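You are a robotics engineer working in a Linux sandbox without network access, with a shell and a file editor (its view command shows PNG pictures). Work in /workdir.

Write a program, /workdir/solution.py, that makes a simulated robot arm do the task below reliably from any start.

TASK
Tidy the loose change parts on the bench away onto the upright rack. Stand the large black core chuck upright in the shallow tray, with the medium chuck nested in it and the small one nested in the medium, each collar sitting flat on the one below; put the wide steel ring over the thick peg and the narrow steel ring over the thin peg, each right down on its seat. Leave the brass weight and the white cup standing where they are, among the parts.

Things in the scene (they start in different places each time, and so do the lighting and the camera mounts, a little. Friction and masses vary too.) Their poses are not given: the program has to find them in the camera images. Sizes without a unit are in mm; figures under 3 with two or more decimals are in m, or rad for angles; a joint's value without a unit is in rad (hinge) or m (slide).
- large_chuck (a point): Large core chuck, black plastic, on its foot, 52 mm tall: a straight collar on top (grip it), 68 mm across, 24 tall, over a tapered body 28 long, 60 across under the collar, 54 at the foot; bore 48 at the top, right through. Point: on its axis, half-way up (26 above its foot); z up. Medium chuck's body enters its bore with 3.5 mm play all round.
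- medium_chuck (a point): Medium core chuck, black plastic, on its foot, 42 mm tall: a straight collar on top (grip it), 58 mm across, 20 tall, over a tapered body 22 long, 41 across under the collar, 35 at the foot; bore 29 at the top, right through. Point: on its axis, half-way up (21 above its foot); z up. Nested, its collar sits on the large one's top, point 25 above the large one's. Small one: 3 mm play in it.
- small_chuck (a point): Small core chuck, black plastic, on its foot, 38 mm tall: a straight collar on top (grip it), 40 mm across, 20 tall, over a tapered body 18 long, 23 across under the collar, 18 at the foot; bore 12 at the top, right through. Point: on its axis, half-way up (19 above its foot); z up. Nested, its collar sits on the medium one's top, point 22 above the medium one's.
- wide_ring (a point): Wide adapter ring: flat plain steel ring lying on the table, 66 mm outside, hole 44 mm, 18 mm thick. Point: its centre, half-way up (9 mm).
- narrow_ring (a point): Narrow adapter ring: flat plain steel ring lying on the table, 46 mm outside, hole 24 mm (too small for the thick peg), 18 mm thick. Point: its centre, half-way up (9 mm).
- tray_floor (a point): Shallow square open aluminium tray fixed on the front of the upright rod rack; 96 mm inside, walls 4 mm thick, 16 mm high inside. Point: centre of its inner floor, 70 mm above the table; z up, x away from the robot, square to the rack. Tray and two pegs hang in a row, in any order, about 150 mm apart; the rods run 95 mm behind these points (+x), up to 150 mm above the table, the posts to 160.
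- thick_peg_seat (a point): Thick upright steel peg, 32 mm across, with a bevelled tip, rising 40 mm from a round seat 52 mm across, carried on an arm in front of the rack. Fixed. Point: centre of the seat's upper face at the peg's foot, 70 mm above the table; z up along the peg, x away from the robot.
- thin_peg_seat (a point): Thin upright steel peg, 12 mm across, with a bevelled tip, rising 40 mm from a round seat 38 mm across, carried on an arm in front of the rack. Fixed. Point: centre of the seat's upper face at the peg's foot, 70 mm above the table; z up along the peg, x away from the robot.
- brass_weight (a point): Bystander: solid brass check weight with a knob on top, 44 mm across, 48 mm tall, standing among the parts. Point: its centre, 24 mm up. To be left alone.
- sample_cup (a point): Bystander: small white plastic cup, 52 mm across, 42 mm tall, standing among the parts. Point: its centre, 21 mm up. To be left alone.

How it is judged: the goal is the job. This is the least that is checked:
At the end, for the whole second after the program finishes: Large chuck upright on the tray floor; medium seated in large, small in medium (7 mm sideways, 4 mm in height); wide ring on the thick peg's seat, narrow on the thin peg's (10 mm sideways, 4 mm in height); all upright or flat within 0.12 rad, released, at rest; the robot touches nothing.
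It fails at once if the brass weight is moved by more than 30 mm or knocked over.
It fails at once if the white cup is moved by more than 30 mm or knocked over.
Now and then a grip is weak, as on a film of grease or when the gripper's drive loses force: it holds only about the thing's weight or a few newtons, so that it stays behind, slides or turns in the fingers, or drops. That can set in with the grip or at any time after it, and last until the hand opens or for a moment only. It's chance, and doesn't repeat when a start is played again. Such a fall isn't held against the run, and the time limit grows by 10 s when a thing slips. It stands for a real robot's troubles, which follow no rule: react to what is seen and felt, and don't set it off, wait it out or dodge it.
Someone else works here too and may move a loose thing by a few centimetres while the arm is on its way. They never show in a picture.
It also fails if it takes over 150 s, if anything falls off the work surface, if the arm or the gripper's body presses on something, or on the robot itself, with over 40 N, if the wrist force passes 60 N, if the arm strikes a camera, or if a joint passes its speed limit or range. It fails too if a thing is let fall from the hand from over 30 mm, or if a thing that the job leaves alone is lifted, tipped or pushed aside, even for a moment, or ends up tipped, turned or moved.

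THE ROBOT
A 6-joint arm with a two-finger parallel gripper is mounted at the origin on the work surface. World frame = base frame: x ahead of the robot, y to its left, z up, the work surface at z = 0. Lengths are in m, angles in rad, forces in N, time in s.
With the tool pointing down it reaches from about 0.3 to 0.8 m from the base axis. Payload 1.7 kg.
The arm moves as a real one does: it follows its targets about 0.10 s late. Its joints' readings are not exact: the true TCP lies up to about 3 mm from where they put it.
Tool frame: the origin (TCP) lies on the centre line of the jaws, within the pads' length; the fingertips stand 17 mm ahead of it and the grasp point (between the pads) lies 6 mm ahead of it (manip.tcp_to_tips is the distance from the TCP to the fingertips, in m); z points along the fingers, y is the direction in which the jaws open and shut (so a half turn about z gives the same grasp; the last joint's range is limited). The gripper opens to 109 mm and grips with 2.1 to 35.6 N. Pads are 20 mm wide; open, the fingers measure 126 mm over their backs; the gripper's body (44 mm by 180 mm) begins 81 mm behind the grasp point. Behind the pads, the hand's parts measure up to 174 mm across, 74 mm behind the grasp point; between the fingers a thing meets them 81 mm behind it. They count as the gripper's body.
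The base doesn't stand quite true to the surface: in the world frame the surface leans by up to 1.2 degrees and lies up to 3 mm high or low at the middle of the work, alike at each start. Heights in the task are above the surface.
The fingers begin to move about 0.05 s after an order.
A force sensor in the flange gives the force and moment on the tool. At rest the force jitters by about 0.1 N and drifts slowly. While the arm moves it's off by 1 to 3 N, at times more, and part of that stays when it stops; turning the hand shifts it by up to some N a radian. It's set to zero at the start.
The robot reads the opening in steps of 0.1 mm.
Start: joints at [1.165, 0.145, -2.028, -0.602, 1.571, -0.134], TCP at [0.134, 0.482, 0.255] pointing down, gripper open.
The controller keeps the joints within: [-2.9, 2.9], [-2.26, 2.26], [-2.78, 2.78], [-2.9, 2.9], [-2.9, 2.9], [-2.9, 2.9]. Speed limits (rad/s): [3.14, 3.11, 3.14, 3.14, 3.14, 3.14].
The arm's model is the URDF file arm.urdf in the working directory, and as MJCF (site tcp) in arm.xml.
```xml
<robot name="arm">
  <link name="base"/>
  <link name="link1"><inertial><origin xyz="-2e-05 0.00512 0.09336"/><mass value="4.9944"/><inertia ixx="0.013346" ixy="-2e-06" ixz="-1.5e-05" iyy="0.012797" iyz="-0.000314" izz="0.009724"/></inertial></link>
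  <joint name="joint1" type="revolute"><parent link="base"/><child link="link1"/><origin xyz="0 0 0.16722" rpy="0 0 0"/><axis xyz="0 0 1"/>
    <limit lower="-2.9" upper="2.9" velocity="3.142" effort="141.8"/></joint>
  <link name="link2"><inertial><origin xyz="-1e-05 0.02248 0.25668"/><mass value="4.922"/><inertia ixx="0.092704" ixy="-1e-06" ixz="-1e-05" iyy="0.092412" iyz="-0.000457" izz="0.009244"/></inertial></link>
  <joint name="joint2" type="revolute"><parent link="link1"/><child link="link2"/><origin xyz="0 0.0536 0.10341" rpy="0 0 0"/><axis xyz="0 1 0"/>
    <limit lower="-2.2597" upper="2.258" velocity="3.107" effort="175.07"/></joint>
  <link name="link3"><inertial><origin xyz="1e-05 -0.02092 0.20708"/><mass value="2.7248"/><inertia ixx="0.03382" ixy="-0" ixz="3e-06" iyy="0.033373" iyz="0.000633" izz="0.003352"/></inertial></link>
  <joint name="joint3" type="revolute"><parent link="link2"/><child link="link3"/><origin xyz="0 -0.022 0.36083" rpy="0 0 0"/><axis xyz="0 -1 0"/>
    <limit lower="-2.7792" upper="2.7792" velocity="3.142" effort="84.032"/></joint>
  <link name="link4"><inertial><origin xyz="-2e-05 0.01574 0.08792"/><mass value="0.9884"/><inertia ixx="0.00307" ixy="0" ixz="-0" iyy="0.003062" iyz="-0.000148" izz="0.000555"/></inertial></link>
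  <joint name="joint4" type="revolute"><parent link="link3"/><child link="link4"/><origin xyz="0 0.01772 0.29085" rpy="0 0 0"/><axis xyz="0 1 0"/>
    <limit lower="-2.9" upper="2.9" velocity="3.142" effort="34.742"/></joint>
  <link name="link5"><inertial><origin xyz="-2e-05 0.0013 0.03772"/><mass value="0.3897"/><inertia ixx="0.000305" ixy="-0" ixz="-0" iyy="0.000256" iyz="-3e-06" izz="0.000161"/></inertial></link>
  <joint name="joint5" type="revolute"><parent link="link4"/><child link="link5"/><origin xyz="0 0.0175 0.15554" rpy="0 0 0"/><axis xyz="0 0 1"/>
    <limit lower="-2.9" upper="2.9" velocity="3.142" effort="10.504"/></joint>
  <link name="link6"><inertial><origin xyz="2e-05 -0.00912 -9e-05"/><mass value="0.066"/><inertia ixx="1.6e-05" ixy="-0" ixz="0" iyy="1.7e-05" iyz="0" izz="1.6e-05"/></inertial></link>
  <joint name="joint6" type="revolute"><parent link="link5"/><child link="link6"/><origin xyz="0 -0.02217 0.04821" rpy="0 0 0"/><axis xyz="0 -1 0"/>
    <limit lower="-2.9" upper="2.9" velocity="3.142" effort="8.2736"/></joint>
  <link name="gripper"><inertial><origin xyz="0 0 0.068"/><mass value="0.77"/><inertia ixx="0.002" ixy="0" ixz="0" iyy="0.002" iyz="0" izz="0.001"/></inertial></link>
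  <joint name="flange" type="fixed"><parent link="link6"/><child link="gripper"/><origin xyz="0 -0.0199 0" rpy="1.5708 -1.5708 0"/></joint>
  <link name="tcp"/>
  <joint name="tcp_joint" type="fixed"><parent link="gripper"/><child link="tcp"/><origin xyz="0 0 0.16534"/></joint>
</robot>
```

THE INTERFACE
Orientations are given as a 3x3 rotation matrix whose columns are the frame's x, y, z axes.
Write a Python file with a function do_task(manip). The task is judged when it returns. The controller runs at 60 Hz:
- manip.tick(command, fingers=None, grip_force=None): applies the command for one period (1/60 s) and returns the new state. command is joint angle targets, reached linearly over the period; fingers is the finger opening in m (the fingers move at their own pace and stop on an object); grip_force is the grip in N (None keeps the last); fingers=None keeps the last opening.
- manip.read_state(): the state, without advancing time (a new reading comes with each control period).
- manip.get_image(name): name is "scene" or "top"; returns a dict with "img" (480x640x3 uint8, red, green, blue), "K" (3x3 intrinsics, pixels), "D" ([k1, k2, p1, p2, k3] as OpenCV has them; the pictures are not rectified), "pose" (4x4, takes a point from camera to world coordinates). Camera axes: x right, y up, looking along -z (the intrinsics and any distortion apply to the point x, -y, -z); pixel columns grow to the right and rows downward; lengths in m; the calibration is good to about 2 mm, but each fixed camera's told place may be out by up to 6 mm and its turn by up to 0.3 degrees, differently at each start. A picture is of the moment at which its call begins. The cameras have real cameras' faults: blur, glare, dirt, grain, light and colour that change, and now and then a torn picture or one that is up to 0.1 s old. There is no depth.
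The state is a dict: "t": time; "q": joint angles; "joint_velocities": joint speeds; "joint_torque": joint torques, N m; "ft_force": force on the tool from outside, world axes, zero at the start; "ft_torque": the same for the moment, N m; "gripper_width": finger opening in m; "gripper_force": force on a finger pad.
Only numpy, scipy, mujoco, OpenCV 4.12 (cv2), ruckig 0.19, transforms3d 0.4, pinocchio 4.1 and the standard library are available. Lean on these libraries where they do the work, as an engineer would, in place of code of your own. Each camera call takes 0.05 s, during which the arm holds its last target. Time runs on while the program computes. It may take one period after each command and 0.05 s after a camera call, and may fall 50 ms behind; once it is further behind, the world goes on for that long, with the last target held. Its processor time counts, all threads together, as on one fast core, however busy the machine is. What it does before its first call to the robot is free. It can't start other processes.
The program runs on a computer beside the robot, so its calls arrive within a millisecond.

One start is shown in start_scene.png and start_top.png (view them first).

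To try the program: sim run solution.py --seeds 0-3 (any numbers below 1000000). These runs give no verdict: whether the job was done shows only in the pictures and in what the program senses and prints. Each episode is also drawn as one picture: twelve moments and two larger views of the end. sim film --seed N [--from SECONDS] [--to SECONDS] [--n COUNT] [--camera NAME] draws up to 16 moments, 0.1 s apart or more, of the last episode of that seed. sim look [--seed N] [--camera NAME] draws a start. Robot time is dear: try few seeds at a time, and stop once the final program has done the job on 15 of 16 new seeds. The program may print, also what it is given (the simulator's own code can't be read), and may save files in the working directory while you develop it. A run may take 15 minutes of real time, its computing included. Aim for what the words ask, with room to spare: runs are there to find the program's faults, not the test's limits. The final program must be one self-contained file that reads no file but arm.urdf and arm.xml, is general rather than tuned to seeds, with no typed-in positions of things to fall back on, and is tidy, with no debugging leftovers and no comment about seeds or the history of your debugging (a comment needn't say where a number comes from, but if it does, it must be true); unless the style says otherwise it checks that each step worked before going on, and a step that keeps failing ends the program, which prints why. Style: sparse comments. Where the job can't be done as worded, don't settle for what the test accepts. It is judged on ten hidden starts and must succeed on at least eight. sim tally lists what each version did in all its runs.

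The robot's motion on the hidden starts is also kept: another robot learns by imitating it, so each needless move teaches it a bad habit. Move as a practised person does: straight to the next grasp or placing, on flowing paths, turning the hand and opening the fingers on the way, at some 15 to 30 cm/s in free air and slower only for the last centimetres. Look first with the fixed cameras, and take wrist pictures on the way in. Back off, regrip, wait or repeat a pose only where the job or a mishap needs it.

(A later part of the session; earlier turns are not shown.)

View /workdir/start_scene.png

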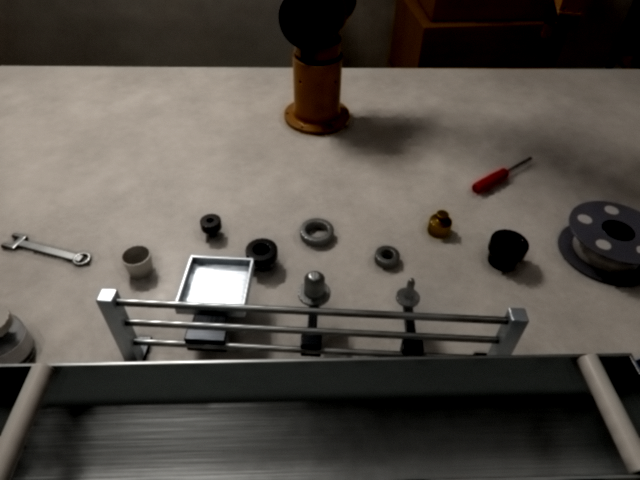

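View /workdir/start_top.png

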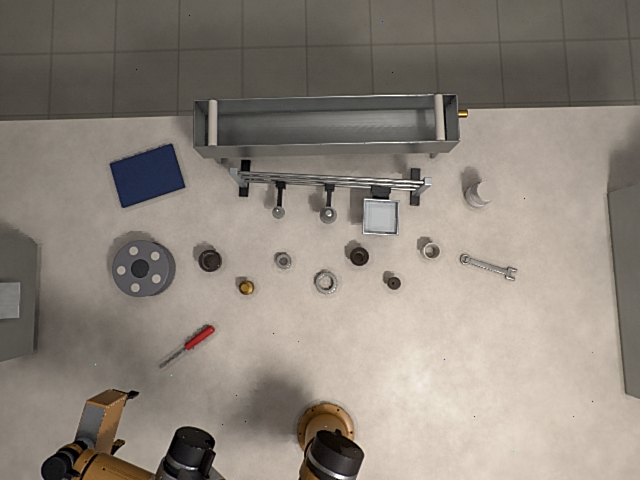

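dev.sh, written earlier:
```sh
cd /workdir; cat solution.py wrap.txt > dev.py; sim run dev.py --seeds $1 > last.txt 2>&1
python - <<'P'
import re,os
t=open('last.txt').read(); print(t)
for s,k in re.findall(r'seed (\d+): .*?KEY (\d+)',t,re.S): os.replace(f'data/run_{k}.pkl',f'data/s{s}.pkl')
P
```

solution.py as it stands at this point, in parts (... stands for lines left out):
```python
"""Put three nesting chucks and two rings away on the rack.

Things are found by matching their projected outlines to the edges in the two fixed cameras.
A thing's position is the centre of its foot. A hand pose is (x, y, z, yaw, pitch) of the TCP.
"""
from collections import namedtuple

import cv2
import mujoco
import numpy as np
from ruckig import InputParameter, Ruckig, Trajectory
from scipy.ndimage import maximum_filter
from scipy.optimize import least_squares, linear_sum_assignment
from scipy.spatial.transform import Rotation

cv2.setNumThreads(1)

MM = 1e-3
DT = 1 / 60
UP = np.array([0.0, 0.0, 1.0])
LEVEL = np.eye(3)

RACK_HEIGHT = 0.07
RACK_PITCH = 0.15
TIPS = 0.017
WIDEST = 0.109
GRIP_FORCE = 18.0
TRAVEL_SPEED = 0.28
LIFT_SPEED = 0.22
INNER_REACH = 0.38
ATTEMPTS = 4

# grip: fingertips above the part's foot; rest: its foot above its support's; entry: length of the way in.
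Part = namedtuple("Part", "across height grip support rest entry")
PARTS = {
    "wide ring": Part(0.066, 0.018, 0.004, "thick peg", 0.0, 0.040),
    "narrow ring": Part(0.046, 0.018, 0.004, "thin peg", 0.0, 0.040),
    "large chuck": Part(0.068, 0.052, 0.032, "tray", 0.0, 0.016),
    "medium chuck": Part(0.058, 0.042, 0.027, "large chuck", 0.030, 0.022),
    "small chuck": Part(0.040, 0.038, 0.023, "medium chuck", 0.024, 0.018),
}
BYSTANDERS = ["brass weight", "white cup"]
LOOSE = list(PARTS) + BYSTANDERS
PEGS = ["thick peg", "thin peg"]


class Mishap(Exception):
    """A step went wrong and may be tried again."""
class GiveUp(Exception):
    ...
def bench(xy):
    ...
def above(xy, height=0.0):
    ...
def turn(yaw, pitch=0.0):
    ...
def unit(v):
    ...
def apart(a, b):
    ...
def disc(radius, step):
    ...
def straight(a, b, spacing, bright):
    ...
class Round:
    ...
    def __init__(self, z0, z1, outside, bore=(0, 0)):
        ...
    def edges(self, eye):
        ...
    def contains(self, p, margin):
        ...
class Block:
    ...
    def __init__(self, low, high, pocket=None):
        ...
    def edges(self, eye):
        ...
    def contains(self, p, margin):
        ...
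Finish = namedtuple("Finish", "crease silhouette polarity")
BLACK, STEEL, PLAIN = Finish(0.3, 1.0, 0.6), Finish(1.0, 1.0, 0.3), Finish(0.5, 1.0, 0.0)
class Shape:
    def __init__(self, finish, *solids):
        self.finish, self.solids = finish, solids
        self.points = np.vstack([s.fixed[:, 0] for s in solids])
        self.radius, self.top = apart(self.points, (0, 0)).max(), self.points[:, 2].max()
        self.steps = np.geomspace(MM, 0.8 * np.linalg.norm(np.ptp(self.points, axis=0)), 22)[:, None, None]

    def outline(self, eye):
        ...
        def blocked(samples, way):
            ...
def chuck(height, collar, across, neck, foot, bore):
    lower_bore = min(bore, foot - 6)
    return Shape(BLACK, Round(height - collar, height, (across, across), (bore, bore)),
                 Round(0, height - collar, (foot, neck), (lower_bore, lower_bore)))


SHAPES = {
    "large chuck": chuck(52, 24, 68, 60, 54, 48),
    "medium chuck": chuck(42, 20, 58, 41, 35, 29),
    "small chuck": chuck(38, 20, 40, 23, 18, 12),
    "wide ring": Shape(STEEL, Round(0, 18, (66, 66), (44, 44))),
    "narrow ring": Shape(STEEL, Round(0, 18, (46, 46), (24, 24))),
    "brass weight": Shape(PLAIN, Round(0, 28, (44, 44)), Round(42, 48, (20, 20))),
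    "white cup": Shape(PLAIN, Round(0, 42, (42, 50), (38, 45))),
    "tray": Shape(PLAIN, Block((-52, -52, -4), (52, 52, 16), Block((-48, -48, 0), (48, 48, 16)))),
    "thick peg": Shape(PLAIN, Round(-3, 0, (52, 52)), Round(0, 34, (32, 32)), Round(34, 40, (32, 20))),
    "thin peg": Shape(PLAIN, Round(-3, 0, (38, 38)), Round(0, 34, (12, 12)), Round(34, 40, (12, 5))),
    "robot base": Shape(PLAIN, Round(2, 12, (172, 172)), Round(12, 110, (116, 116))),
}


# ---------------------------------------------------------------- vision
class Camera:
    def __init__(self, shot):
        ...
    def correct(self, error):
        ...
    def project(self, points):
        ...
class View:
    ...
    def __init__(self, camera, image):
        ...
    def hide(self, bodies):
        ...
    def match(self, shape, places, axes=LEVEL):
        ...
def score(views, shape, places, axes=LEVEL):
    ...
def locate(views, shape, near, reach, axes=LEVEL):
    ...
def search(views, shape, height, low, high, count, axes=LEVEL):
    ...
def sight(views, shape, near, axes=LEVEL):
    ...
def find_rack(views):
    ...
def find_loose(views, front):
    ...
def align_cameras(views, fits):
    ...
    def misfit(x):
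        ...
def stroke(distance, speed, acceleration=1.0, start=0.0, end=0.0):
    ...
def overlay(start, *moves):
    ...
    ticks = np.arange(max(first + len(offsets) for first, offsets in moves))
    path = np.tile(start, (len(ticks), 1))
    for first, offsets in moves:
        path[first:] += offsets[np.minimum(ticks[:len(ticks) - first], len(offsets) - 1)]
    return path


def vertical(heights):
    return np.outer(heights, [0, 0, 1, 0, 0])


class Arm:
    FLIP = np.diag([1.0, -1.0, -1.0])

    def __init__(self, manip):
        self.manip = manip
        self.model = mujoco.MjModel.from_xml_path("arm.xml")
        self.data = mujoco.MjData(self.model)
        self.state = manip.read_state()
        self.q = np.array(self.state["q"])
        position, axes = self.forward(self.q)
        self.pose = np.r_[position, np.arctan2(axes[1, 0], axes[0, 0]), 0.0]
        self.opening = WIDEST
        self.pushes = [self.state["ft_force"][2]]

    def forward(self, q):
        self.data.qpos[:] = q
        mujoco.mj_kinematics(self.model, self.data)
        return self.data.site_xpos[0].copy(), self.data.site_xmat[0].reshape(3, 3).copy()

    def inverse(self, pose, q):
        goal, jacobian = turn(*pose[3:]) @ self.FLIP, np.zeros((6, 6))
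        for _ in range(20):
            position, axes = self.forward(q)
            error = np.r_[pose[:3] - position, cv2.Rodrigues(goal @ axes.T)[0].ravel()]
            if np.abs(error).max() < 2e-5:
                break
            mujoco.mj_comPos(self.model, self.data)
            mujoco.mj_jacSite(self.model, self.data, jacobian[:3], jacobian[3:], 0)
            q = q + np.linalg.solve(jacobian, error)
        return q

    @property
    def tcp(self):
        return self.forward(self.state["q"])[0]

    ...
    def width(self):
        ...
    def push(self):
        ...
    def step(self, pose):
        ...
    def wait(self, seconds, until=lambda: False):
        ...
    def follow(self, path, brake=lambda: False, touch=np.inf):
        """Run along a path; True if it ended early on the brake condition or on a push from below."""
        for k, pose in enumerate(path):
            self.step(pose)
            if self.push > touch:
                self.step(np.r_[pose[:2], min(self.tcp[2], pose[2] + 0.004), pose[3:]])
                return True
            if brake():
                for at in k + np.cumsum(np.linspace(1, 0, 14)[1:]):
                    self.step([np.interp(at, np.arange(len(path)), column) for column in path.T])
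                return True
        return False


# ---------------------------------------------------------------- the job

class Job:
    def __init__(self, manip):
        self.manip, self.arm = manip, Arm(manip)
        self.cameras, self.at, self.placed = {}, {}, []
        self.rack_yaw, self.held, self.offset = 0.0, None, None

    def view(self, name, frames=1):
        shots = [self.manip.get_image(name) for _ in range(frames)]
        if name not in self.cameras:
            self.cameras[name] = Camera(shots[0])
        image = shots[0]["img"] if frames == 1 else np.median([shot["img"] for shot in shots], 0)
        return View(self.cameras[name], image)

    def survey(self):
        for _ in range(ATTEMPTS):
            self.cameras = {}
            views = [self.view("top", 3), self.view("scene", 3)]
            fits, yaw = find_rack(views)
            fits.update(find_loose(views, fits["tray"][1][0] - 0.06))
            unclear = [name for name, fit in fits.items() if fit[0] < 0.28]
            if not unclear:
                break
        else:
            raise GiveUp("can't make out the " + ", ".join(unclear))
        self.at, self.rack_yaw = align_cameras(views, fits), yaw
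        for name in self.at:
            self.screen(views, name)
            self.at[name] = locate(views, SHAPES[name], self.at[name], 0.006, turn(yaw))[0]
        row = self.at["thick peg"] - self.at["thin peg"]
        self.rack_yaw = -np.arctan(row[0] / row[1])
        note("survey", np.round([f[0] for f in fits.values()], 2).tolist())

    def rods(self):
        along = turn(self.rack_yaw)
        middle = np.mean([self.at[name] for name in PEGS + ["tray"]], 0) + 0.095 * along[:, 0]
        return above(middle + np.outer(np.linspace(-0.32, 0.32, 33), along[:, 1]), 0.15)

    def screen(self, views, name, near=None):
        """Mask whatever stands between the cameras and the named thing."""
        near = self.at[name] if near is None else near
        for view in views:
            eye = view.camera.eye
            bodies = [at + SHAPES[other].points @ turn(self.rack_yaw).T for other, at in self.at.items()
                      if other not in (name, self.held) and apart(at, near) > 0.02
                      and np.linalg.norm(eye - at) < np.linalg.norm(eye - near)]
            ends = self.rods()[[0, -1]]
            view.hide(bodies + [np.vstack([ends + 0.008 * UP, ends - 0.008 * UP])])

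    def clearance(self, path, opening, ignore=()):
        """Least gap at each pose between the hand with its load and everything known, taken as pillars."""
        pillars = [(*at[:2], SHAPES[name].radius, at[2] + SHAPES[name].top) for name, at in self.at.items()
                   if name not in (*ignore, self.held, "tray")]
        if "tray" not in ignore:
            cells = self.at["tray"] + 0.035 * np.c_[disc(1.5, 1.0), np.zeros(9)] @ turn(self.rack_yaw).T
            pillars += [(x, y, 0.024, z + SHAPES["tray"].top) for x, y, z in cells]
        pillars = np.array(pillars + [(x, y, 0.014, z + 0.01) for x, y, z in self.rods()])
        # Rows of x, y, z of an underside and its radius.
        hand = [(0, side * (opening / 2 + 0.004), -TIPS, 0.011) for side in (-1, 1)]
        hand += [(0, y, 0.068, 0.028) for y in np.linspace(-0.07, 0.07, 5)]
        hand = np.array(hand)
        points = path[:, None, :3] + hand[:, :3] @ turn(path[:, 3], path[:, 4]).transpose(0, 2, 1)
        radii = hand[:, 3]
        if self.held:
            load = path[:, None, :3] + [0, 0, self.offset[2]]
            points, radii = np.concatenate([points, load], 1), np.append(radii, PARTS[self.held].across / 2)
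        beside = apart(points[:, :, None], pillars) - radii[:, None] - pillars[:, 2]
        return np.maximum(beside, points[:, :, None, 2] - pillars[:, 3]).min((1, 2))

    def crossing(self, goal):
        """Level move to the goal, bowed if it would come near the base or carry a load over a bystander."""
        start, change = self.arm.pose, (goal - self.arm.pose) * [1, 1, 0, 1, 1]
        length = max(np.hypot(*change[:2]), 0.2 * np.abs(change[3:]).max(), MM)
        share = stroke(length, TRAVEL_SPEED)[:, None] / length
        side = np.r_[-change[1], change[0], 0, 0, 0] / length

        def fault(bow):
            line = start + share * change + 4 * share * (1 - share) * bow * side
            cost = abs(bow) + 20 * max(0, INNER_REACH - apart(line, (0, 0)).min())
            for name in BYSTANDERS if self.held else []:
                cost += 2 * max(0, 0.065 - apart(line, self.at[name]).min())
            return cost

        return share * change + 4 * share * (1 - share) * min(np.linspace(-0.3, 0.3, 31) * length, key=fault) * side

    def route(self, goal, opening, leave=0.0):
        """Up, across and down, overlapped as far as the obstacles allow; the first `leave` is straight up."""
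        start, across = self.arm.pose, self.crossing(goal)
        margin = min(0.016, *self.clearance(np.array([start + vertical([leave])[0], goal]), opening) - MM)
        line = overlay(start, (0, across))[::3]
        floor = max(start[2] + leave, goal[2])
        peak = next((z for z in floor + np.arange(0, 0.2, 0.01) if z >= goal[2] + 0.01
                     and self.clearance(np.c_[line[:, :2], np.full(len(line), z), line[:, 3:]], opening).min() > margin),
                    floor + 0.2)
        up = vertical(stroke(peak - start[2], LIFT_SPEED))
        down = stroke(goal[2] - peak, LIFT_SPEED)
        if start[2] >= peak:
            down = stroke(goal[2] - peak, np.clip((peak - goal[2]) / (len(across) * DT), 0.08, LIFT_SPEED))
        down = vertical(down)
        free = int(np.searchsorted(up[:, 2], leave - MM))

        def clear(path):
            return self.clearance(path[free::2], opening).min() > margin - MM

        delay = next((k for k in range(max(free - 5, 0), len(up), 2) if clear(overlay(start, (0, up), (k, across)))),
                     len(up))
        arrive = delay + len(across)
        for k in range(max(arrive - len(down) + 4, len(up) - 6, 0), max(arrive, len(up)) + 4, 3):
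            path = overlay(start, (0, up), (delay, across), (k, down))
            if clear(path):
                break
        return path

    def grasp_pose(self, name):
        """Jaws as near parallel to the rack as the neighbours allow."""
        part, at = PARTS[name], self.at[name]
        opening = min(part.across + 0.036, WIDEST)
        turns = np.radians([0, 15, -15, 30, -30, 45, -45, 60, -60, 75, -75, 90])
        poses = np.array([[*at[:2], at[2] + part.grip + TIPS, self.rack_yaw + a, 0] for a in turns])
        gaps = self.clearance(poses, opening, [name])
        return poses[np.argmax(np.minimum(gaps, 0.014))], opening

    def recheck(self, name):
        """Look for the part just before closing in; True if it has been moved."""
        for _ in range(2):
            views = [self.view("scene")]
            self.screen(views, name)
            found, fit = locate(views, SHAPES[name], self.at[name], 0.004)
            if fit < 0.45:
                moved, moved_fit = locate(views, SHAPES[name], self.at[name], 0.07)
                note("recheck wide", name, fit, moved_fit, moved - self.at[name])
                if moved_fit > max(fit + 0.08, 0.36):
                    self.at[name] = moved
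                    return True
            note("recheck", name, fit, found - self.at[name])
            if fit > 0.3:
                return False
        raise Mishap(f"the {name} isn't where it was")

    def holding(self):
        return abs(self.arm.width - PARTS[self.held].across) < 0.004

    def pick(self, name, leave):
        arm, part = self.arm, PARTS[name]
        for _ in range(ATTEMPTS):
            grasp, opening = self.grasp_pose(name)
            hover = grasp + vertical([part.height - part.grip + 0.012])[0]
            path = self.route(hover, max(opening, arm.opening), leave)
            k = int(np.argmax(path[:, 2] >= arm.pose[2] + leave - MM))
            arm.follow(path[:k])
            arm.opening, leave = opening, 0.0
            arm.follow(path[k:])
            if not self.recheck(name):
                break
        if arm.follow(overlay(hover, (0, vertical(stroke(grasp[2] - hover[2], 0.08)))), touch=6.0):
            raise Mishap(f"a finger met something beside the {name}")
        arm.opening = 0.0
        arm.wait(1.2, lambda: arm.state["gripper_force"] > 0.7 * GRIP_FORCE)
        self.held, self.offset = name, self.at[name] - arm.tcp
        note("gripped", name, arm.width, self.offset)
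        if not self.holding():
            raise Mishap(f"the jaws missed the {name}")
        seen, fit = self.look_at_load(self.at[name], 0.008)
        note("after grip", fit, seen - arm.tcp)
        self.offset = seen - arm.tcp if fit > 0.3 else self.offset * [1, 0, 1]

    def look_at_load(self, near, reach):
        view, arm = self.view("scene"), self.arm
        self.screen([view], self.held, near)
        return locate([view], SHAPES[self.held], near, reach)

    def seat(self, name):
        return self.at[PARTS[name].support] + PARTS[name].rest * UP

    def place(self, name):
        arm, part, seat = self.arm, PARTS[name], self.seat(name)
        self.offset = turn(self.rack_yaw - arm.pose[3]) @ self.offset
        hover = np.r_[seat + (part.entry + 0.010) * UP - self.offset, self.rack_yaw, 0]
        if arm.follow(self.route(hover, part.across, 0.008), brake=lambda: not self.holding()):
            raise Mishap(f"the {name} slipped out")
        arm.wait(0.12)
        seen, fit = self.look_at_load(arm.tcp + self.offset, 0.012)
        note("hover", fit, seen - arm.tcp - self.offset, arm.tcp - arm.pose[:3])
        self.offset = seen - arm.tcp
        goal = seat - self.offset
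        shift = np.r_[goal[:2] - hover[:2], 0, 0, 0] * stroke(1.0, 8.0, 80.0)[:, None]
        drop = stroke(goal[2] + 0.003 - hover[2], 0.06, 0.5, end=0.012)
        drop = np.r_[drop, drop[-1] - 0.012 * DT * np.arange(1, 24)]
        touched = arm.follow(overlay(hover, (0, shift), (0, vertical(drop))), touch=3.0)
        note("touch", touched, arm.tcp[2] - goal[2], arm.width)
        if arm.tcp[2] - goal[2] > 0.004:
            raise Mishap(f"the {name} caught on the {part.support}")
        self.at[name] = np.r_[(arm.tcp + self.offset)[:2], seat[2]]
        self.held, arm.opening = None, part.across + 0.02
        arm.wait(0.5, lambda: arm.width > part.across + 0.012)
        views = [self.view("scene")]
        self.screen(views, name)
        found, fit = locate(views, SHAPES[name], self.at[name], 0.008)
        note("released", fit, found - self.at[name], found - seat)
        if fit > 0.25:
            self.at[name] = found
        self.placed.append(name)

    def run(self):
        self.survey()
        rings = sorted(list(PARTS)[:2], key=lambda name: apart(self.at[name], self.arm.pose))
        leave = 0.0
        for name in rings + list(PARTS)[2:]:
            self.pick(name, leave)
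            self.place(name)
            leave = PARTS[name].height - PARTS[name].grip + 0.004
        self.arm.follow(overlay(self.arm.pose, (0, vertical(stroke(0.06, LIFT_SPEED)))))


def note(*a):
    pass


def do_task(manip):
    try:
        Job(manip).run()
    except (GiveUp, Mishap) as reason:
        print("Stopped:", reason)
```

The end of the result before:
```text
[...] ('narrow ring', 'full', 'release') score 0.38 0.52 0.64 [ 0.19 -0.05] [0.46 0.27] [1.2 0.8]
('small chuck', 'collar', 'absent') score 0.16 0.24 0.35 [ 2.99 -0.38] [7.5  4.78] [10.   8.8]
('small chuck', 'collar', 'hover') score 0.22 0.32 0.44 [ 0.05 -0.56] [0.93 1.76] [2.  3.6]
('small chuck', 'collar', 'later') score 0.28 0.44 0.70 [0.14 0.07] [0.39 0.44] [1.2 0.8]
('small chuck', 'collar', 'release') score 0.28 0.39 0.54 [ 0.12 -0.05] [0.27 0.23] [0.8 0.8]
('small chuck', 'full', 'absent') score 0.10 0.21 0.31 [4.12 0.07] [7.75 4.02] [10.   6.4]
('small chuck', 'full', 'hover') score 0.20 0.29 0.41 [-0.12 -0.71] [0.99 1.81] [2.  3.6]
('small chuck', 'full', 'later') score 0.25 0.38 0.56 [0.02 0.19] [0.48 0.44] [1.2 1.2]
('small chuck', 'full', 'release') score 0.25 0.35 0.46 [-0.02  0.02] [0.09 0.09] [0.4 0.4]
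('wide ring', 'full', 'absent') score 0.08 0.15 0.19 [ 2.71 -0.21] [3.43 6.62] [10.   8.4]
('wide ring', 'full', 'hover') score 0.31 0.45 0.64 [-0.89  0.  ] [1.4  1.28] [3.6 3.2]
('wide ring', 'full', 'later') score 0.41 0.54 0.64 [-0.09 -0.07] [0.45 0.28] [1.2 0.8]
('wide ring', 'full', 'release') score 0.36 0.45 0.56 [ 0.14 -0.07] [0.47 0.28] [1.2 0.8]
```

```bash
cd /workdir; cp solution.py v1.py; python - <<'E'
s=open('solution.py').read()
s=s[:s.index("# ---------------------------------------------------------------- the job")]
s=s.replace("""INNER_REACH = 0.38
""","""ARRIVAL_SPEED = 0.04
TOUCH_SPEED = 0.012
HEADROOM = 0.016
INNER_REACH = 0.38
""")
s=s.replace("""LEVEL = np.eye(3)
""","""RISE = np.array([0.0, 0.0, 1.0, 0.0, 0.0])
LEVEL = np.eye(3)
""")
a=s.index("# grip: fingertips"); b=s.index("BYSTANDERS =")
s=s[:a]+'''# band: height of the straight part at the top; rest: its foot above its support's foot;
# entry: length of the way in; play: how far off centre it may be seen once there.
Part = namedtuple("Part", "across height band support rest entry play")
PARTS = {
    "wide ring": Part(0.066, 0.018, 0.018, "thick peg", 0.0, 0.040, 0.008),
    "narrow ring": Part(0.046, 0.018, 0.018, "thin peg", 0.0, 0.040, 0.008),
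    "large chuck": Part(0.068, 0.052, 0.024, "tray", 0.0, 0.016, 0.010),
    "medium chuck": Part(0.058, 0.042, 0.020, "large chuck", 0.030, 0.022, 0.006),
    "small chuck": Part(0.040, 0.038, 0.020, "medium chuck", 0.024, 0.018, 0.006),
}
RINGS, CHUCKS = list(PARTS)[:2], list(PARTS)[2:]
'''+s[b:]
s=s.replace('''def vertical(heights):
    return np.outer(heights, [0, 0, 1, 0, 0])


''','''def hand_outline(openings):
    """Points on the hand's underside, in a frame with z up, and the radius around each."""
    points = [(x, side * (opening / 2 + 0.004), -TIPS, 0.005)
              for opening in openings for side in (-1, 1) for x in (-0.006, 0.006)]
    points += [(x, y, 0.068, 0.016) for x in (-0.012, 0.012) for y in np.linspace(-0.08, 0.08, 6)]
    points += [(x, y, 0.165, 0.025) for x in (-0.012, 0.012) for y in (-0.07, 0, 0.07)]
    return np.array(points)


''')
s=s.replace('''    @property
    def tcp(self):''','''    def reaches(self, pose):
        """Whether the pose is within the joint limits, with the forearm well above the bench."""
        q = self.q
        for between in np.linspace(self.pose, pose, 12)[1:]:
            q = self.inverse(between + 0.5 * np.linalg.norm((between - pose)[:2]) * RISE, q)
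        error = np.linalg.norm(self.forward(q)[0] - pose[:3])
        return error < MM and np.all(abs(q) < self.model.jnt_range[:, 1] - 0.08) and self.data.body("link4").xpos[2] > 0.14

    @property
    def tcp(self):''')
s=s.replace('''                return True
        return False

''','''                return True
        return False

    def lower(self, goal, speed, brake):
        """Come down on the goal, creeping for the last millimetres until the load touches."""
        way = stroke(goal[2] + 0.0025 - self.pose[2], speed, 0.6, end=TOUCH_SPEED)
        way = np.r_[way, way[-1] - np.arange(0, 0.004, TOUCH_SPEED * DT)[1:]]
        sideways = (goal - self.pose) * (1 - RISE) * (1 - np.cos(np.linspace(0, np.pi, 14)[1:, None])) / 2
        self.follow(overlay(self.pose, (0, sideways), (0, np.outer(way, RISE))), brake, touch=3.0)

''')
s=s.replace("        self.radius, self.top = apart(self.points, (0, 0)).max(), self.points[:, 2].max()\n","        self.top = self.points[:, 2].max()\n")
s+='''# ---------------------------------------------------------------- the job

def attitudes(name, headings):
    """The ways a part can come to rest."""
    standing = [LEVEL, turn(0.0, np.pi)] if name in CHUCKS else [LEVEL]
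    return standing + [turn(heading, np.pi / 2) for heading in headings]


def middle(name, axes):
    return axes[:, 2] * PARTS[name].height / 2


def underside(name, axes):
    return (SHAPES[name].points @ axes[2]).min()


def is_upright(name, axes):
    return axes[2, 2] > 0.9 or name in RINGS and axes[2, 2] < -0.9


class Job:
    def __init__(self, manip):
        self.manip, self.arm = manip, Arm(manip)
        self.cameras, self.at, self.axes, self.placed = {}, {}, {}, set()
        self.rack_yaw = 0.0
        self.bias = np.zeros(3)  # where the cameras see the TCP, less where the joints put it
        self.held = None
        self.offset, self.tilt = np.zeros(3), LEVEL  # the load's foot and axes in the hand's z-up frame

    # ---- looking

    def view(self, name, frames=1):
        shots = [self.manip.get_image(name) for _ in range(frames)]
        if name not in self.cameras:
            self.cameras[name] = Camera(shots[0])
        image = shots[0]["img"] if frames == 1 else np.median([shot["img"] for shot in shots], 0)
        return View(self.cameras[name], image)

    def survey(self):
        for _ in range(ATTEMPTS):
            views = [self.view("top", 3), self.view("scene", 3)]
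            fits, yaw = find_rack(views)
            fits.update(find_loose(views, fits["tray"][1][0] - 0.06))
            unclear = [name for name, fit in fits.items() if fit[0] < 0.3]
            if not unclear:
                break
        else:
            raise GiveUp("can't make out the " + ", ".join(unclear))
        self.at = align_cameras(views, fits)
        row = self.at["thick peg"] - self.at["thin peg"]
        self.rack_yaw = -np.arctan(row[0] / row[1])
        self.axes = {name: turn(self.rack_yaw) for name in self.at}
        for name, at in self.at.items():
            self.screen(views, name, at)
            self.at[name] = locate(views, SHAPES[name], at, 0.006, self.axes[name])[0]
        note("survey", np.round([f[0] for f in fits.values()], 2).tolist())

    def body(self, name):
        return self.at[name] + SHAPES[name].points @ self.axes[name].T

    def rods(self):
        along = turn(self.rack_yaw)
        centre = np.mean([self.at[name] for name in PEGS + ["tray"]], 0) + 0.095 * along[:, 0]
        return above(centre + np.outer(np.linspace(-0.32, 0.32, 33), along[:, 1]), 0.15)

    def seat(self, name):
        return self.at[PARTS[name].support] + PARTS[name].rest * UP

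    def screen(self, views, name, near):
        """Mask whatever stands between the cameras and a thing near this place."""
        ends, pose = self.rods()[[0, -1]], self.arm.pose
        always = [np.vstack([ends + 0.008 * UP, ends - 0.008 * UP]), self.arm.tcp + HAND.corners @ turn(*pose[3:]).T]
        for view in views:
            eye = view.camera.eye
            view.hide(always + [self.body(other) for other, at in self.at.items()
                                if other != name and (apart(at, near) > 0.04 or at[2] > near[2] + 0.05)
                                and np.linalg.norm(eye - at) < np.linalg.norm(eye - near)])

    def track(self, views, name):
        """Whether a loose part is seen where it was or nearby, in which case its place is updated."""
        shape, at, axes = SHAPES[name], self.at[name], self.axes[name]
        self.screen(views, name, at)
        fit = locate(views, shape, at, 0.004, axes)[1]
        if fit < 0.5:
            moved, moved_fit = locate(views, shape, at, 0.06, axes)
            others = [other for other in LOOSE if other != name and other not in self.placed]
            note("track wide", name, fit, moved_fit, moved - at)
            if moved_fit > max(fit + 0.1, 0.42) and all(apart(moved, self.at[other]) > 0.035 for other in others):
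                self.at[name] = moved
                return True
        note("track", name, fit)
        return fit > 0.32

    def seated(self, views, name):
        seat = self.seat(name)
        self.screen(views, name, seat)
        found, fit = locate(views, SHAPES[name], seat, PARTS[name].play + 0.004)
        note("seated", name, fit, found - seat)
        if fit < 0.22 or apart(found, seat) > PARTS[name].play:
            return False
        self.at[name], self.axes[name] = found, LEVEL
        return True

    def find(self, views, name):
        """Look for a part lying any way up on the bench or in the tray."""
        shape, tray = SHAPES[name], self.at["tray"]
        areas = [(0.0, (0.3, -0.45), (tray[0] + 0.07, 0.45))]
        if name == "large chuck" or "large chuck" not in self.placed:
            areas.append((RACK_HEIGHT, tray[:2] - 0.05, tray[:2] + 0.05))
        spots = []
        for floor, low, high in areas:
            views[0].hide([self.body(other) for other in self.at if other != name and not (floor and other == "tray")])
            for axes in attitudes(name, np.radians([0, 45, 90, 135])):
                for at in search(views[:1], shape, floor - underside(name, axes), low, high, 3, axes):
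                    self.screen(views[1:], name, at)
                    spots.append((locate(views, shape, at, 0.006, axes)[1], floor, at + middle(name, axes)))
        fits = []
        for _, floor, centre in sorted(spots, key=lambda spot: -spot[0])[:3]:
            self.screen(views, name, above(centre, floor))
            for axes in attitudes(name, np.radians(np.arange(0, 360, 7.5))):
                near = above(centre - middle(name, axes), floor - underside(name, axes))
                fits.append((*locate(views, shape, near, 0.012, axes), axes))
        at, fit, axes = max(fits, key=lambda found: found[1])
        note("find", name, fit, at, axes[:, 2])
        if fit > 0.33:
            self.at[name], self.axes[name] = at, axes
        return fit > 0.33

    # ---- planning

    def pillars(self, ignore):
        """Everything known, as rows of x, y, radius and top."""
        rows = [(x, y, 0.014, z + 0.01) for x, y, z in self.rods()]
        for name in set(self.at) - {ignore, self.held, "tray"}:
            body = self.body(name)
            centre = (body.min(0) + body.max(0)) / 2
            rows.append((*centre[:2], apart(body, centre).max(), body[:, 2].max()))
        rows += [(x, y, 0.003, z) for x, y, z in self.at["tray"] + TRAY_RIM @ self.axes["tray"].T]
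        return np.array(rows + [(*self.at["tray"][:2], 0.05, self.at["tray"][2] - 0.012)])

    def clearance(self, poses, openings, pillars):
        """Least gap at each pose between the pillars and the hand with its load."""
        hand = hand_outline(openings)
        frames = turn(poses[:, 3], poses[:, 4])
        points, radii = poses[:, None, :3] + hand[:, :3] @ frames.transpose(0, 2, 1), hand[:, 3]
        if self.held:
            centre, part = self.offset + middle(self.held, self.tilt), PARTS[self.held]
            lean = np.abs((frames @ self.tilt)[:, 2, 2])
            depth = (part.height * lean + part.across * np.sqrt(np.abs(1 - lean ** 2))) / 2
            load = poses[:, :3] + frames @ centre - depth[:, None] * UP
            points, radii = np.concatenate([points, load[:, None]], 1), np.append(radii, part.across / 2)
        low, high = points.min((0, 1))[:2] - 0.1, points.max((0, 1))[:2] + 0.1
        pillars = pillars[np.all((pillars[:, :2] > low) & (pillars[:, :2] < high), 1)]
        beside = cdist(points.reshape(-1, 3)[:, :2], pillars[:, :2]).reshape(*points.shape[:2], -1)
        gaps = np.maximum(beside - radii[:, None] - pillars[:, 2], points[:, :, None, 2] - pillars[:, 3])
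        return gaps.min((1, 2), initial=0.1)

    def crossing(self, goal):
        """Level move to the goal, bowed if it would come near the base or carry a load over a bystander."""
        start, change = self.arm.pose, (goal - self.arm.pose) * (1 - RISE)
        length = max(np.hypot(*change[:2]), 0.25 * np.abs(change[3:]).max(), MM)
        share = stroke(length, TRAVEL_SPEED)[:, None] / length
        bow = 4 * share * (1 - share) * [-change[1], change[0], 0, 0, 0]

        def cost(amount):
            line = start + share * change + amount * bow
            gaps = [apart(line, self.at[name]).min() for name in BYSTANDERS if self.held]
            return (abs(amount) * length + 20 * max(0, INNER_REACH - apart(line, (0, 0)).min())
                    + 2 * sum(max(0, 0.06 - gap) for gap in gaps))

        return share * change + min(np.linspace(-0.3, 0.3, 31), key=cost) * bow

    def route(self, goal, opening, arrival=0.0):
        """Up, across and down, overlapped as far as the obstacles allow."""
        start, across, pillars = self.arm.pose, self.crossing(goal), self.pillars(None)

        def clear(path):
            aside = np.min([np.linalg.norm((path - end) * [1, 1, 0, 0.1, 0.1], axis=1) for end in (start, goal)], 0)
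            gaps = self.clearance(path, {self.arm.width, opening}, pillars)
            return np.all((aside < 0.002) | (gaps > np.minimum(HEADROOM - MM, 0.6 * aside)))

        line = overlay(start, (0, across))[::3]
        arch = min(0.012, 0.1 * apart(start, goal))
        peaks = max(start[2], goal[2] + arch) + np.arange(0, 0.2, 0.008)
        peak = next((z for z in peaks if clear(line + (z - start[2]) * RISE)), peaks[-1])
        up = np.outer(stroke(peak - start[2], LIFT_SPEED), RISE)
        pace = np.clip(1.2 * (peak - goal[2]) / (len(across) * DT), 0.08, LIFT_SPEED)
        down = np.outer(stroke(goal[2] - peak, pace, end=arrival if peak - goal[2] > 0.005 else 0.0), RISE)
        first = min(int(np.searchsorted(up[:, 2], MM)), len(up) - 1)
        delay = next((k for k in range(first, len(up), 2) if clear(overlay(start, (0, up), (k, across))[::3])), len(up))
        done = max(delay + len(across), len(up))
        for k in range(max(done - len(down), len(up) - 6, 0), done + 3, 3):
            path = overlay(start, (0, up), (delay, across), (k, down))
            if clear(path[k::2]):
                break
        return path

    def grasps(self, name, pitches):
        """Hand poses with room for the fingers, and their openings, best first."""
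        part, at, axes = PARTS[name], self.at[name], self.axes[name]
        if abs(axes[2, 2]) > 0.9:
            yaws = self.rack_yaw + np.radians(np.arange(-90, 91, 15))
        else:
            yaws = [np.arctan(axes[1, 2] / (axes[0, 2] + 1e-9))]
        floor = at[2] + underside(name, axes)
        centre = at - self.bias + axes[:, 2] * (part.height - min(part.band, 0.02) / 2)
        poses = []
        for yaw, pitch in product(yaws, pitches):
            # The pads reach 11 mm past their centre, which is 6 mm ahead of the TCP.
            z = max(centre[2] + 0.006 * is_upright(name, axes) * (name in CHUCKS),
                    floor + 0.004 + 0.011 * np.cos(pitch) + 0.01 * abs(np.sin(pitch)))
            poses.append(np.r_[np.r_[centre[:2], z] + 0.006 * turn(yaw, pitch)[:, 2], yaw, pitch])
        poses, pillars, found = np.array(poses), self.pillars(name), []
        for spare in (0.036, 0.02, 0.01):
            opening = min(part.across + spare, WIDEST)
            gaps = self.clearance(poses, [opening], pillars)
            merit = np.minimum(gaps, 0.012) + 0.15 * spare - 0.004 * abs(poses[:, 3] - self.rack_yaw)
            found += [(value, pose, opening) for value, pose, gap in zip(merit, poses, gaps) if gap > 0.0005]
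        return [grasp[1:] for grasp in sorted(found, key=lambda grasp: -grasp[0])]

    def free_spots(self, name, near):
        """Places on the bench with room all round, nearest first."""
        spots = above(np.array(list(product(np.arange(0.42, 0.53, 0.02), np.arange(-0.3, 0.31, 0.02)))))
        pillars = self.pillars(name)
        room = (cdist(spots[:, :2], pillars[:, :2]) - pillars[:, 2]).min(1)
        return spots[np.argsort(apart(spots, near) + 10 * np.maximum(0.085 - room, 0))]

    def plan_righting(self, name):
        """A grasp, and a pose to set the part down in that leaves it as near upright as can be."""
        arm, slants = self.arm, np.radians([0, 45, -45])
        pillars, plans = self.pillars(name), []
        for grasp, opening in self.grasps(name, slants):
            frame = turn(*grasp[3:])
            for yaw, pitch in product(np.radians([0, 45, -45, 90, -90]), slants):
                axes = turn(yaw, pitch) @ frame.T @ self.axes[name]
                if 0.1 < abs(axes[2, 2]) < 0.9:
                    continue
                # A lying part is best left pointing along the bench, where the hand can lean either way.
                cost = 0 if is_upright(name, axes) else 10 + 3 * abs(axes[0, 2]) + 10 * abs(axes[2, 2])
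                cost += 0.3 * (abs(yaw - grasp[3]) + abs(pitch - grasp[4])) + len(plans) * 1e-4
                plans.append((cost, grasp, opening, yaw, pitch, axes))
        spots = self.free_spots(name, self.at[name])[:24:3]
        reachable = cache(lambda pose: arm.reaches(np.array(pose)))
        for _, grasp, opening, yaw, pitch, axes in sorted(plans, key=lambda plan: plan[0]):
            if not reachable(tuple(grasp)):
                continue
            foot = turn(yaw, pitch) @ turn(*grasp[3:]).T @ (self.at[name] - grasp[:3])
            depth = min(foot[2] + underside(name, axes), -TIPS * np.cos(pitch) - 0.01 * abs(np.sin(pitch)) - 0.002)
            puts = np.array([np.r_[(spot - foot - middle(name, axes))[:2], spot[2] - depth, yaw, pitch] for spot in spots])
            for put in puts[self.clearance(puts, [PARTS[name].across + 0.02], pillars) > 0.01][:2]:
                if reachable(tuple(put)):
                    return grasp, opening, put
        raise GiveUp(f"the {name} lies where the hand can't get at it")

    # ---- handling

    def lost(self):
        return self.arm.width < 0.6 * PARTS[self.held].across

    def approach(self, name, grasp, opening):
        """Bring the fingertips to just above the part and look; True if it is still there."""
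        arm, at = self.arm, self.at[name]
        hover = grasp + (self.body(name)[:, 2].max() + 0.012 + TIPS - grasp[2]) * RISE
        path = self.route(hover, opening, ARRIVAL_SPEED)
        ready = int(np.argmax(self.clearance(path, [opening], self.pillars(None)) > 0.008))
        arm.follow(path[:ready])
        arm.opening = opening
        arm.follow(path[ready:])
        arm.wait(1.0, lambda: arm.width > opening - 0.004)
        if not any(self.track([self.view("scene")], name) for _ in range(2)):
            return None
        return apart(at, self.at[name]) < MM

    def grip(self, name, grasp):
        arm = self.arm
        way = stroke(grasp[2] - arm.pose[2], 0.08, start=ARRIVAL_SPEED)
        if arm.follow(overlay(arm.pose, (0, np.outer(way, RISE))), touch=5.0):
            raise Mishap(f"a finger met something on the way down to the {name}")
        arm.opening = 0.0
        arm.wait(1.2, lambda: arm.state["gripper_force"] > 0.7 * GRIP_FORCE
                 or arm.width < PARTS[name].across - 0.005)
        note("gripped", name, arm.width, self.at[name] - arm.tcp, arm.state["gripper_force"])
        if abs(arm.width - PARTS[name].across) > 0.004:
            raise Mishap(f"the jaws missed the {name}")
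        frame = turn(*grasp[3:])
        self.held, self.tilt = name, frame.T @ self.axes[name]
        self.offset = frame.T @ (self.at[name] - self.bias - arm.tcp) * [1, 0, 1]

    def carry(self, goal, arrival=0.0):
        if self.arm.follow(self.route(goal, self.arm.width, arrival), self.lost):
            raise Mishap(f"the {self.held} slipped out of the fingers")

    def release(self):
        arm, name, frame = self.arm, self.held, turn(*self.arm.pose[3:])
        if name:
            self.at[name], self.axes[name] = arm.tcp + self.bias + frame @ self.offset, frame @ self.tilt
            if is_upright(name, self.axes[name]):
                self.at[name], self.axes[name] = self.at[name] + underside(name, self.axes[name]) * UP, LEVEL
        self.held, arm.opening = None, min(max(arm.width + 0.02, 0.04), WIDEST)
        arm.wait(0.5, lambda: arm.width > arm.opening - 0.012)

    def check_load(self):
        """See how the load sits in the fingers, and return its foot as seen from the TCP."""
        arm, name, shape = self.arm, self.held, SHAPES[self.held]
        frame = turn(*arm.pose[3:])
        for _ in range(2):
            views, tcp = [self.view("scene")], arm.tcp + self.bias
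            expected = tcp + frame @ self.offset
            self.screen(views, name, expected)
            seen, fit = locate(views, shape, expected, 0.003)
            pivot, slips = tcp + frame @ [0, 0, -0.008], []
            for swing in np.radians([0, 15, -15, 30, -30, 50, -50]):
                axes = frame @ turn(0.0, swing)
                foot = pivot + axes @ frame.T @ (expected - pivot)
                places = foot + np.array([(0, y, -z) for y in (-0.002, 0, 0.002) for z in np.arange(0, 0.016, MM)])
                scores = score(views, shape, places, axes)
                slips.append((scores.max(), swing, places[np.argmax(scores)]))
            slip_fit, swing, slid = max(slips, key=lambda slip: slip[0])
            note("hover", fit, seen - expected, slip_fit, swing, slid - expected)
            if slip_fit < fit + 0.06:
                self.bias = self.bias + 0.7 * (seen - expected) * [0, 1, 0]
                self.offset = self.offset + 0.5 * (seen - expected) * [1, 0, 0]
                return
        if swing:
            raise Mishap(f"the {name} has turned in the fingers")
        self.offset = self.offset + (slid - expected) * UP

    def insert(self, name):
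        arm, part, frame = self.arm, PARTS[name], turn(self.rack_yaw)

        def home():
            return np.r_[self.seat(name) - self.bias - frame @ self.offset, self.rack_yaw, 0]

        self.carry(home() + (part.entry + HEADROOM) * RISE)
        arm.wait(0.1)
        self.check_load()
        arm.lower(home(), 0.07, self.lost)
        note("touch", arm.tcp[2] - home()[2], arm.width)
        if self.lost():
            raise Mishap(f"the {name} slipped out of the fingers")
        if arm.tcp[2] - home()[2] > 0.004:
            raise Mishap(f"the {name} caught on the {part.support}")
        self.release()
        for _ in range(2):
            views = [self.view("scene")]
            if self.seated(views, name):
                self.placed.add(name)
                return views
        raise Mishap(f"the {name} isn't seen on the {part.support}")

    def put_away(self, name):
        """Take the part to its place, standing it up first if need be; returns the last pictures."""
        for _ in range(2 * ATTEMPTS):
            level = self.grasps(name, [0.0]) if is_upright(name, self.axes[name]) else []
            level = next(((*grasp, None) for grasp in level if self.arm.reaches(grasp[0])), None)
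            grasp, opening, put = level or self.plan_righting(name)
            note("plan", name, grasp, opening, put)
            there = self.approach(name, grasp, opening)
            if there is None and name != self.just_found:
                raise Mishap(f"the {name} isn't seen where it was")
            if there is False:
                continue
            self.grip(name, grasp)
            if put is None:
                return self.insert(name)
            self.carry(put + HEADROOM * RISE)
            self.arm.lower(put, 0.04, self.lost)
            self.release()
        raise GiveUp(f"the {name} can't be taken up standing")

    def set_down(self):
        """Put a load that sits badly in the fingers back on the bench."""
        arm, name = self.arm, self.held
        self.offset = self.offset - 0.012 * UP
        put = np.r_[self.free_spots(name, arm.pose)[0] + (TIPS + 0.004) * UP, arm.pose[3], 0]
        try:
            self.carry(put + (PARTS[name].height + HEADROOM + 0.01) * RISE)
            arm.lower(put, 0.04, self.lost)
        finally:
            self.offset = self.offset + 0.012 * UP

    def step_back(self, swing):
        """Draw the hand in towards the base, out of the cameras' way."""
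        bearing = np.arctan2(self.arm.pose[1], self.arm.pose[0])
        bearing -= np.copysign(swing, bearing)
        goal = np.r_[INNER_REACH * np.cos(bearing), INNER_REACH * np.sin(bearing), 0.2, self.rack_yaw, 0]
        self.arm.follow(self.route(goal, self.arm.opening))

    def recover(self, name):
        """Empty the hand, then find out what has become of the part."""
        arm, self.just_found = self.arm, None
        if self.held:
            arm.wait(0.4, self.lost)
            with suppress(Mishap):
                if not self.lost():
                    self.set_down()
            if self.lost():
                self.held = None
        self.release()
        on_bench = self.at[name][2] < bench(self.at[name]) + 0.01
        if on_bench and apart(arm.pose, self.at[name]) < 0.05 and is_upright(name, self.axes[name]):
            self.at[name] = above(self.at[name])
            arm.wait(0.2)
            if self.track([self.view("scene")], name):
                return
        for swing in (0.0, 0.6):
            self.step_back(swing)
            views = [self.view("top", 3), self.view("scene", 3)]
            for other in set(PARTS) - self.placed - {name}:
                self.track(views, other)
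            if PARTS[name].support in CHUCKS and not self.seated(views, PARTS[name].support):
                self.placed.discard(PARTS[name].support)
                self.find(views, PARTS[name].support)
            if self.seated(views[1:], name) and self.seated(views, name):
                self.placed.add(name)
                return
            if self.find(views, name):
                self.just_found = name
                return
        raise GiveUp(f"the {name} can't be found")

    def inspect(self):
        """Lift clear and return a part that isn't in its place, if there is one."""
        self.arm.follow(overlay(self.arm.pose, (0, np.outer(stroke(0.06, LIFT_SPEED), RISE))))
        doubtful = RINGS + CHUCKS[-1:]
        for _ in range(3):
            views = [self.view("scene")]
            doubtful = [name for name in doubtful if not self.seated(views, name)]
            if not doubtful:
                return None
        return doubtful[0]

    def run(self):
        self.survey()
        self.just_found = None
        # Rings go first, as the stack of chucks hides part of the bench.
        order = sorted(RINGS, key=lambda name: apart(self.at[name], self.arm.pose)) + CHUCKS
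        failures, views = Counter(), None
        while True:
            name = next((name for name in order if name not in self.placed), None)
            try:
                if name is None:
                    name = self.inspect()
                    if name is None:
                        return
                    self.placed.discard(name)
                    raise Mishap(f"the {name} isn't in its place")
                if views:
                    self.track(views, name)
                views = self.put_away(name)
            except Mishap as mishap:
                failures[name] += 1
                if failures[name] == ATTEMPTS:
                    raise GiveUp(f"{mishap}, after {ATTEMPTS} tries") from mishap
                print(f"Trying again: {mishap}.")
                views = None
                self.recover(name)


def note(*a):
    pass


def do_task(manip):
    try:
        Job(manip).run()
        print("All five parts are on the rack.")
    except GiveUp as reason:
        print(f"Stopped: {reason}.")
'''
s=s.replace("from collections import namedtuple\n","from collections import Counter, namedtuple\nfrom contextlib import suppress\nfrom functools import cache\nfrom itertools import product\n")
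s=s.replace("from scipy.spatial.transform","from scipy.spatial.distance import cdist\nfrom scipy.spatial.transform")
s=s.replace('''Round(12, 110, (116, 116))),
}
''','''Round(12, 110, (116, 116))),
}
HAND = Block((-22, -90, 68), (22, 90, 165))
TRAY_RIM = MM * np.array([(x, y, 16) for x, y in product(range(-50, 51, 10), repeat=2) if 50 in (abs(x), abs(y))])
''')
open('solution.py','w').write(s)
E
bash dev.sh 1-2 | grep -v -e drawn -e KEY
```

```text
seed 1: ran (33.7 s, 1.03 s of it while the program computed)
  peaks (forces smoothed over 0.04 s; joint_speed as a share of its limit): {'wrist_N': 3.95, 'joint_speed': 0.32}
  printed:
    0.00 #5 survey [0.46, 0.58, 0.63, 0.6, 0.53, 0.61, 0.62, 0.73, 0.66, 0.47]
    0.00 #5 plan narrow ring [522.4  96.6  19.   21.2   0. ] 0.082 None
    3.70 #6 track narrow ring 0.6717
    4.55 #6 gripped narrow ring 0.0449 [  0.4   0.3 -19.9] 18.5093
    6.25 #7 hover 0.4302 [0.8 3.2 0. ] 0.39010015 0.0 [ 0.  2. -1.]
    7.60 #7 touch 0.0005 0.0449
    7.75 #8 seated narrow ring 0.5004 [ 1.6  0.4 -0. ]
    7.75 #8 track wide ring 0.6047
    7.75 #8 plan wide ring [ 533.6 -323.4   15.7   21.2    0. ] 0.102 None
    9.57 #9 track wide ring 0.5058
    10.43 #9 gripped wide ring 0.0642 [  0.6   2.2 -19.7] 17.9987
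    12.75 #10 hover 0.6703 [-2.8  0.4  0. ] 0.4317713 0.2618 [-3.1 -0.1 -1.7]
    14.10 #10 touch 0.0006 0.0642
    14.25 #11 seated wide ring 0.5905 [-0.8  0.8  0. ]
    14.25 #11 track large chuck 0.7154
    14.25 #11 plan large chuck [522.1 340.9  53.9  21.2   0. ] 0.104 None
    15.92 #12 track large chuck 0.729
    16.78 #12 gripped large chuck 0.0666 [  0.4   3.  -52.6] 17.2177
    18.63 #13 hover 0.496 [ 0.8  0.4 -0. ] 0.518286 0.0 [0. 0. 0.]
    19.63 #13 touch 0.0005 0.0666
    19.78 #14 seated large chuck 0.5277 [ 2.  -0.8 -0. ]
    19.78 #14 track medium chuck 0.6671
    19.78 #14 plan medium chuck [ 443.9 -228.6   40.    21.2    0. ] 0.094 None
    21.62 #15 track medium chuck 0.6579
    22.48 #15 gripped medium chuck 0.0585 [  1.6   2.2 -42.2] 18.0345
    24.17 #16 hover 0.2867 [-1.6 -0.4  0. ] 0.2361126 0.0 [0. 0. 0.]
    25.27 #16 touch 0.0004 0.0584
    25.42 #17 seated medium chuck 0.3402 [ 0.  -0.4 -0. ]
    25.42 #17 track small chuck 0.7438
    25.42 #17 plan small chuck [ 513.7 -115.    36.4   21.2    0. ] 0.076 None
    27.03 #18 track small chuck 0.7305
    27.90 #18 gripped small chuck 0.0393 [  1.5   1.9 -38.3] 18.137
    29.38 #19 hover 0.3656 [-2.  -1.6  0. ] 0.32367933 0.8727 [-23.7  -2.5   9.7]
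    30.42 #19 touch 0.0004 0.0388
    30.57 #20 seated small chuck 0.3282 [ 0.8 -0.4 -0. ]
    31.25 #21 seated wide ring 0.6391 [-0.8  0.8  0. ]
    31.25 #21 seated narrow ring 0.6275 [ 1.2  0.  -0. ]
    31.25 #21 seated small chuck 0.419 [0.8 0.8 0. ]
    All five parts are on the rack.
seed 2: ran (32.09 s, 0.89 s of it while the program computed)
  peaks (forces smoothed over 0.04 s; joint_speed as a share of its limit): {'wrist_N': 4.0, 'joint_speed': 0.38}; upsets: ['chuck_large was moved 19 mm at 3.0 s']
  printed:
    0.00 #5 survey [0.55, 0.59, 0.56, 0.57, 0.53, 0.53, 0.64, 0.71, 0.64, 0.53]
    0.00 #5 plan narrow ring [ 535.6 -103.    17.3   -9.6    0. ] 0.082 None
    4.14 #6 track narrow ring 0.5368
    4.99 #6 gripped narrow ring 0.046 [  0.5   0.1 -19.9] 18.049
    6.34 #7 hover 0.2434 [-2.  4.  0.] 0.2809394 0.8727 [-9.3  2.1  3.9]
    7.69 #7 touch 0.0006 0.046
    7.84 #8 seated narrow ring 0.3648 [0. 0. 0.]
    7.84 #8 track wide ring 0.5754
    7.84 #8 plan wide ring [ 519.5 -317.9   15.8   -9.6    0. ] 0.102 None
    10.12 #9 track wide ring 0.5742
    10.97 #9 gripped wide ring 0.0655 [  0.4   2.7 -19.8] 18.1018
    12.41 #10 hover 0.4736 [0.8 0.8 0. ] 0.48303616 0.0 [ 0.  0. -1.]
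    13.51 #10 touch 0.0023 0.0642
    13.66 #11 seated wide ring 0.4819 [-1.2 -0.4  0. ]
    13.66 #11 track wide large chuck 0.2392 0.5661 [16.4 -9.6 -0.2]
    13.66 #11 plan large chuck [534.2 102.7  52.   -9.6   0. ] 0.104 None
    15.26 #12 track large chuck 0.6136
    16.12 #12 gripped large chuck 0.0686 [  0.6   3.4 -52.8] 18.028
    17.49 #13 hover 0.3464 [0.4 2.4 0. ] 0.35323715 0.0 [0. 2. 0.]
    18.49 #13 touch 0.0004 0.0686
    18.64 #14 seated large chuck 0.3508 [-0.8 -4.4 -0. ]
    18.64 #14 track wide medium chuck 0.0 0.0738 [ 50.  -36.   -0.6]
    18.64 #14 track medium chuck 0.0
    18.64 #14 plan medium chuck [440.6 222.7  43.6  -9.6   0. ] 0.094 None
    20.29 #15 track medium chuck 0.6807
    21.16 #15 gripped medium chuck 0.0569 [  1.4   5.5 -42.4] 18.2481
    22.54 #16 hover 0.323 [-0.8 -4.  -0. ] 0.2793324 0.0 [ 0. -2.  0.]
    23.64 #16 touch 0.0004 0.0569
    23.79 #17 seated medium chuck 0.3923 [ 1.6  1.2 -0. ]
    23.79 #17 track small chuck 0.6158
    23.79 #17 plan small chuck [517.4 322.5  39.8  -9.6   0. ] 0.076 None
    25.43 #18 track small chuck 0.645
    26.29 #18 gripped small chuck 0.0389 [  1.2   2.7 -38.3] 18.4434
    27.77 #19 hover 0.2839 [ 0.4 -1.2 -0. ] 0.28108665 0.0 [0. 0. 0.]
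    28.81 #19 touch 0.0004 0.0389
    28.96 #20 seated small chuck 0.3618 [ 1.2  0.4 -0. ]
    29.64 #21 seated wide ring 0.5819 [-1.2 -0.4  0. ]
    29.64 #21 seated narrow ring 0.4916 [0. 0. 0.]
    29.64 #21 seated small chuck 0.4013 [ 1.2  0.4 -0. ]
    All five parts are on the rack.
2 run
```

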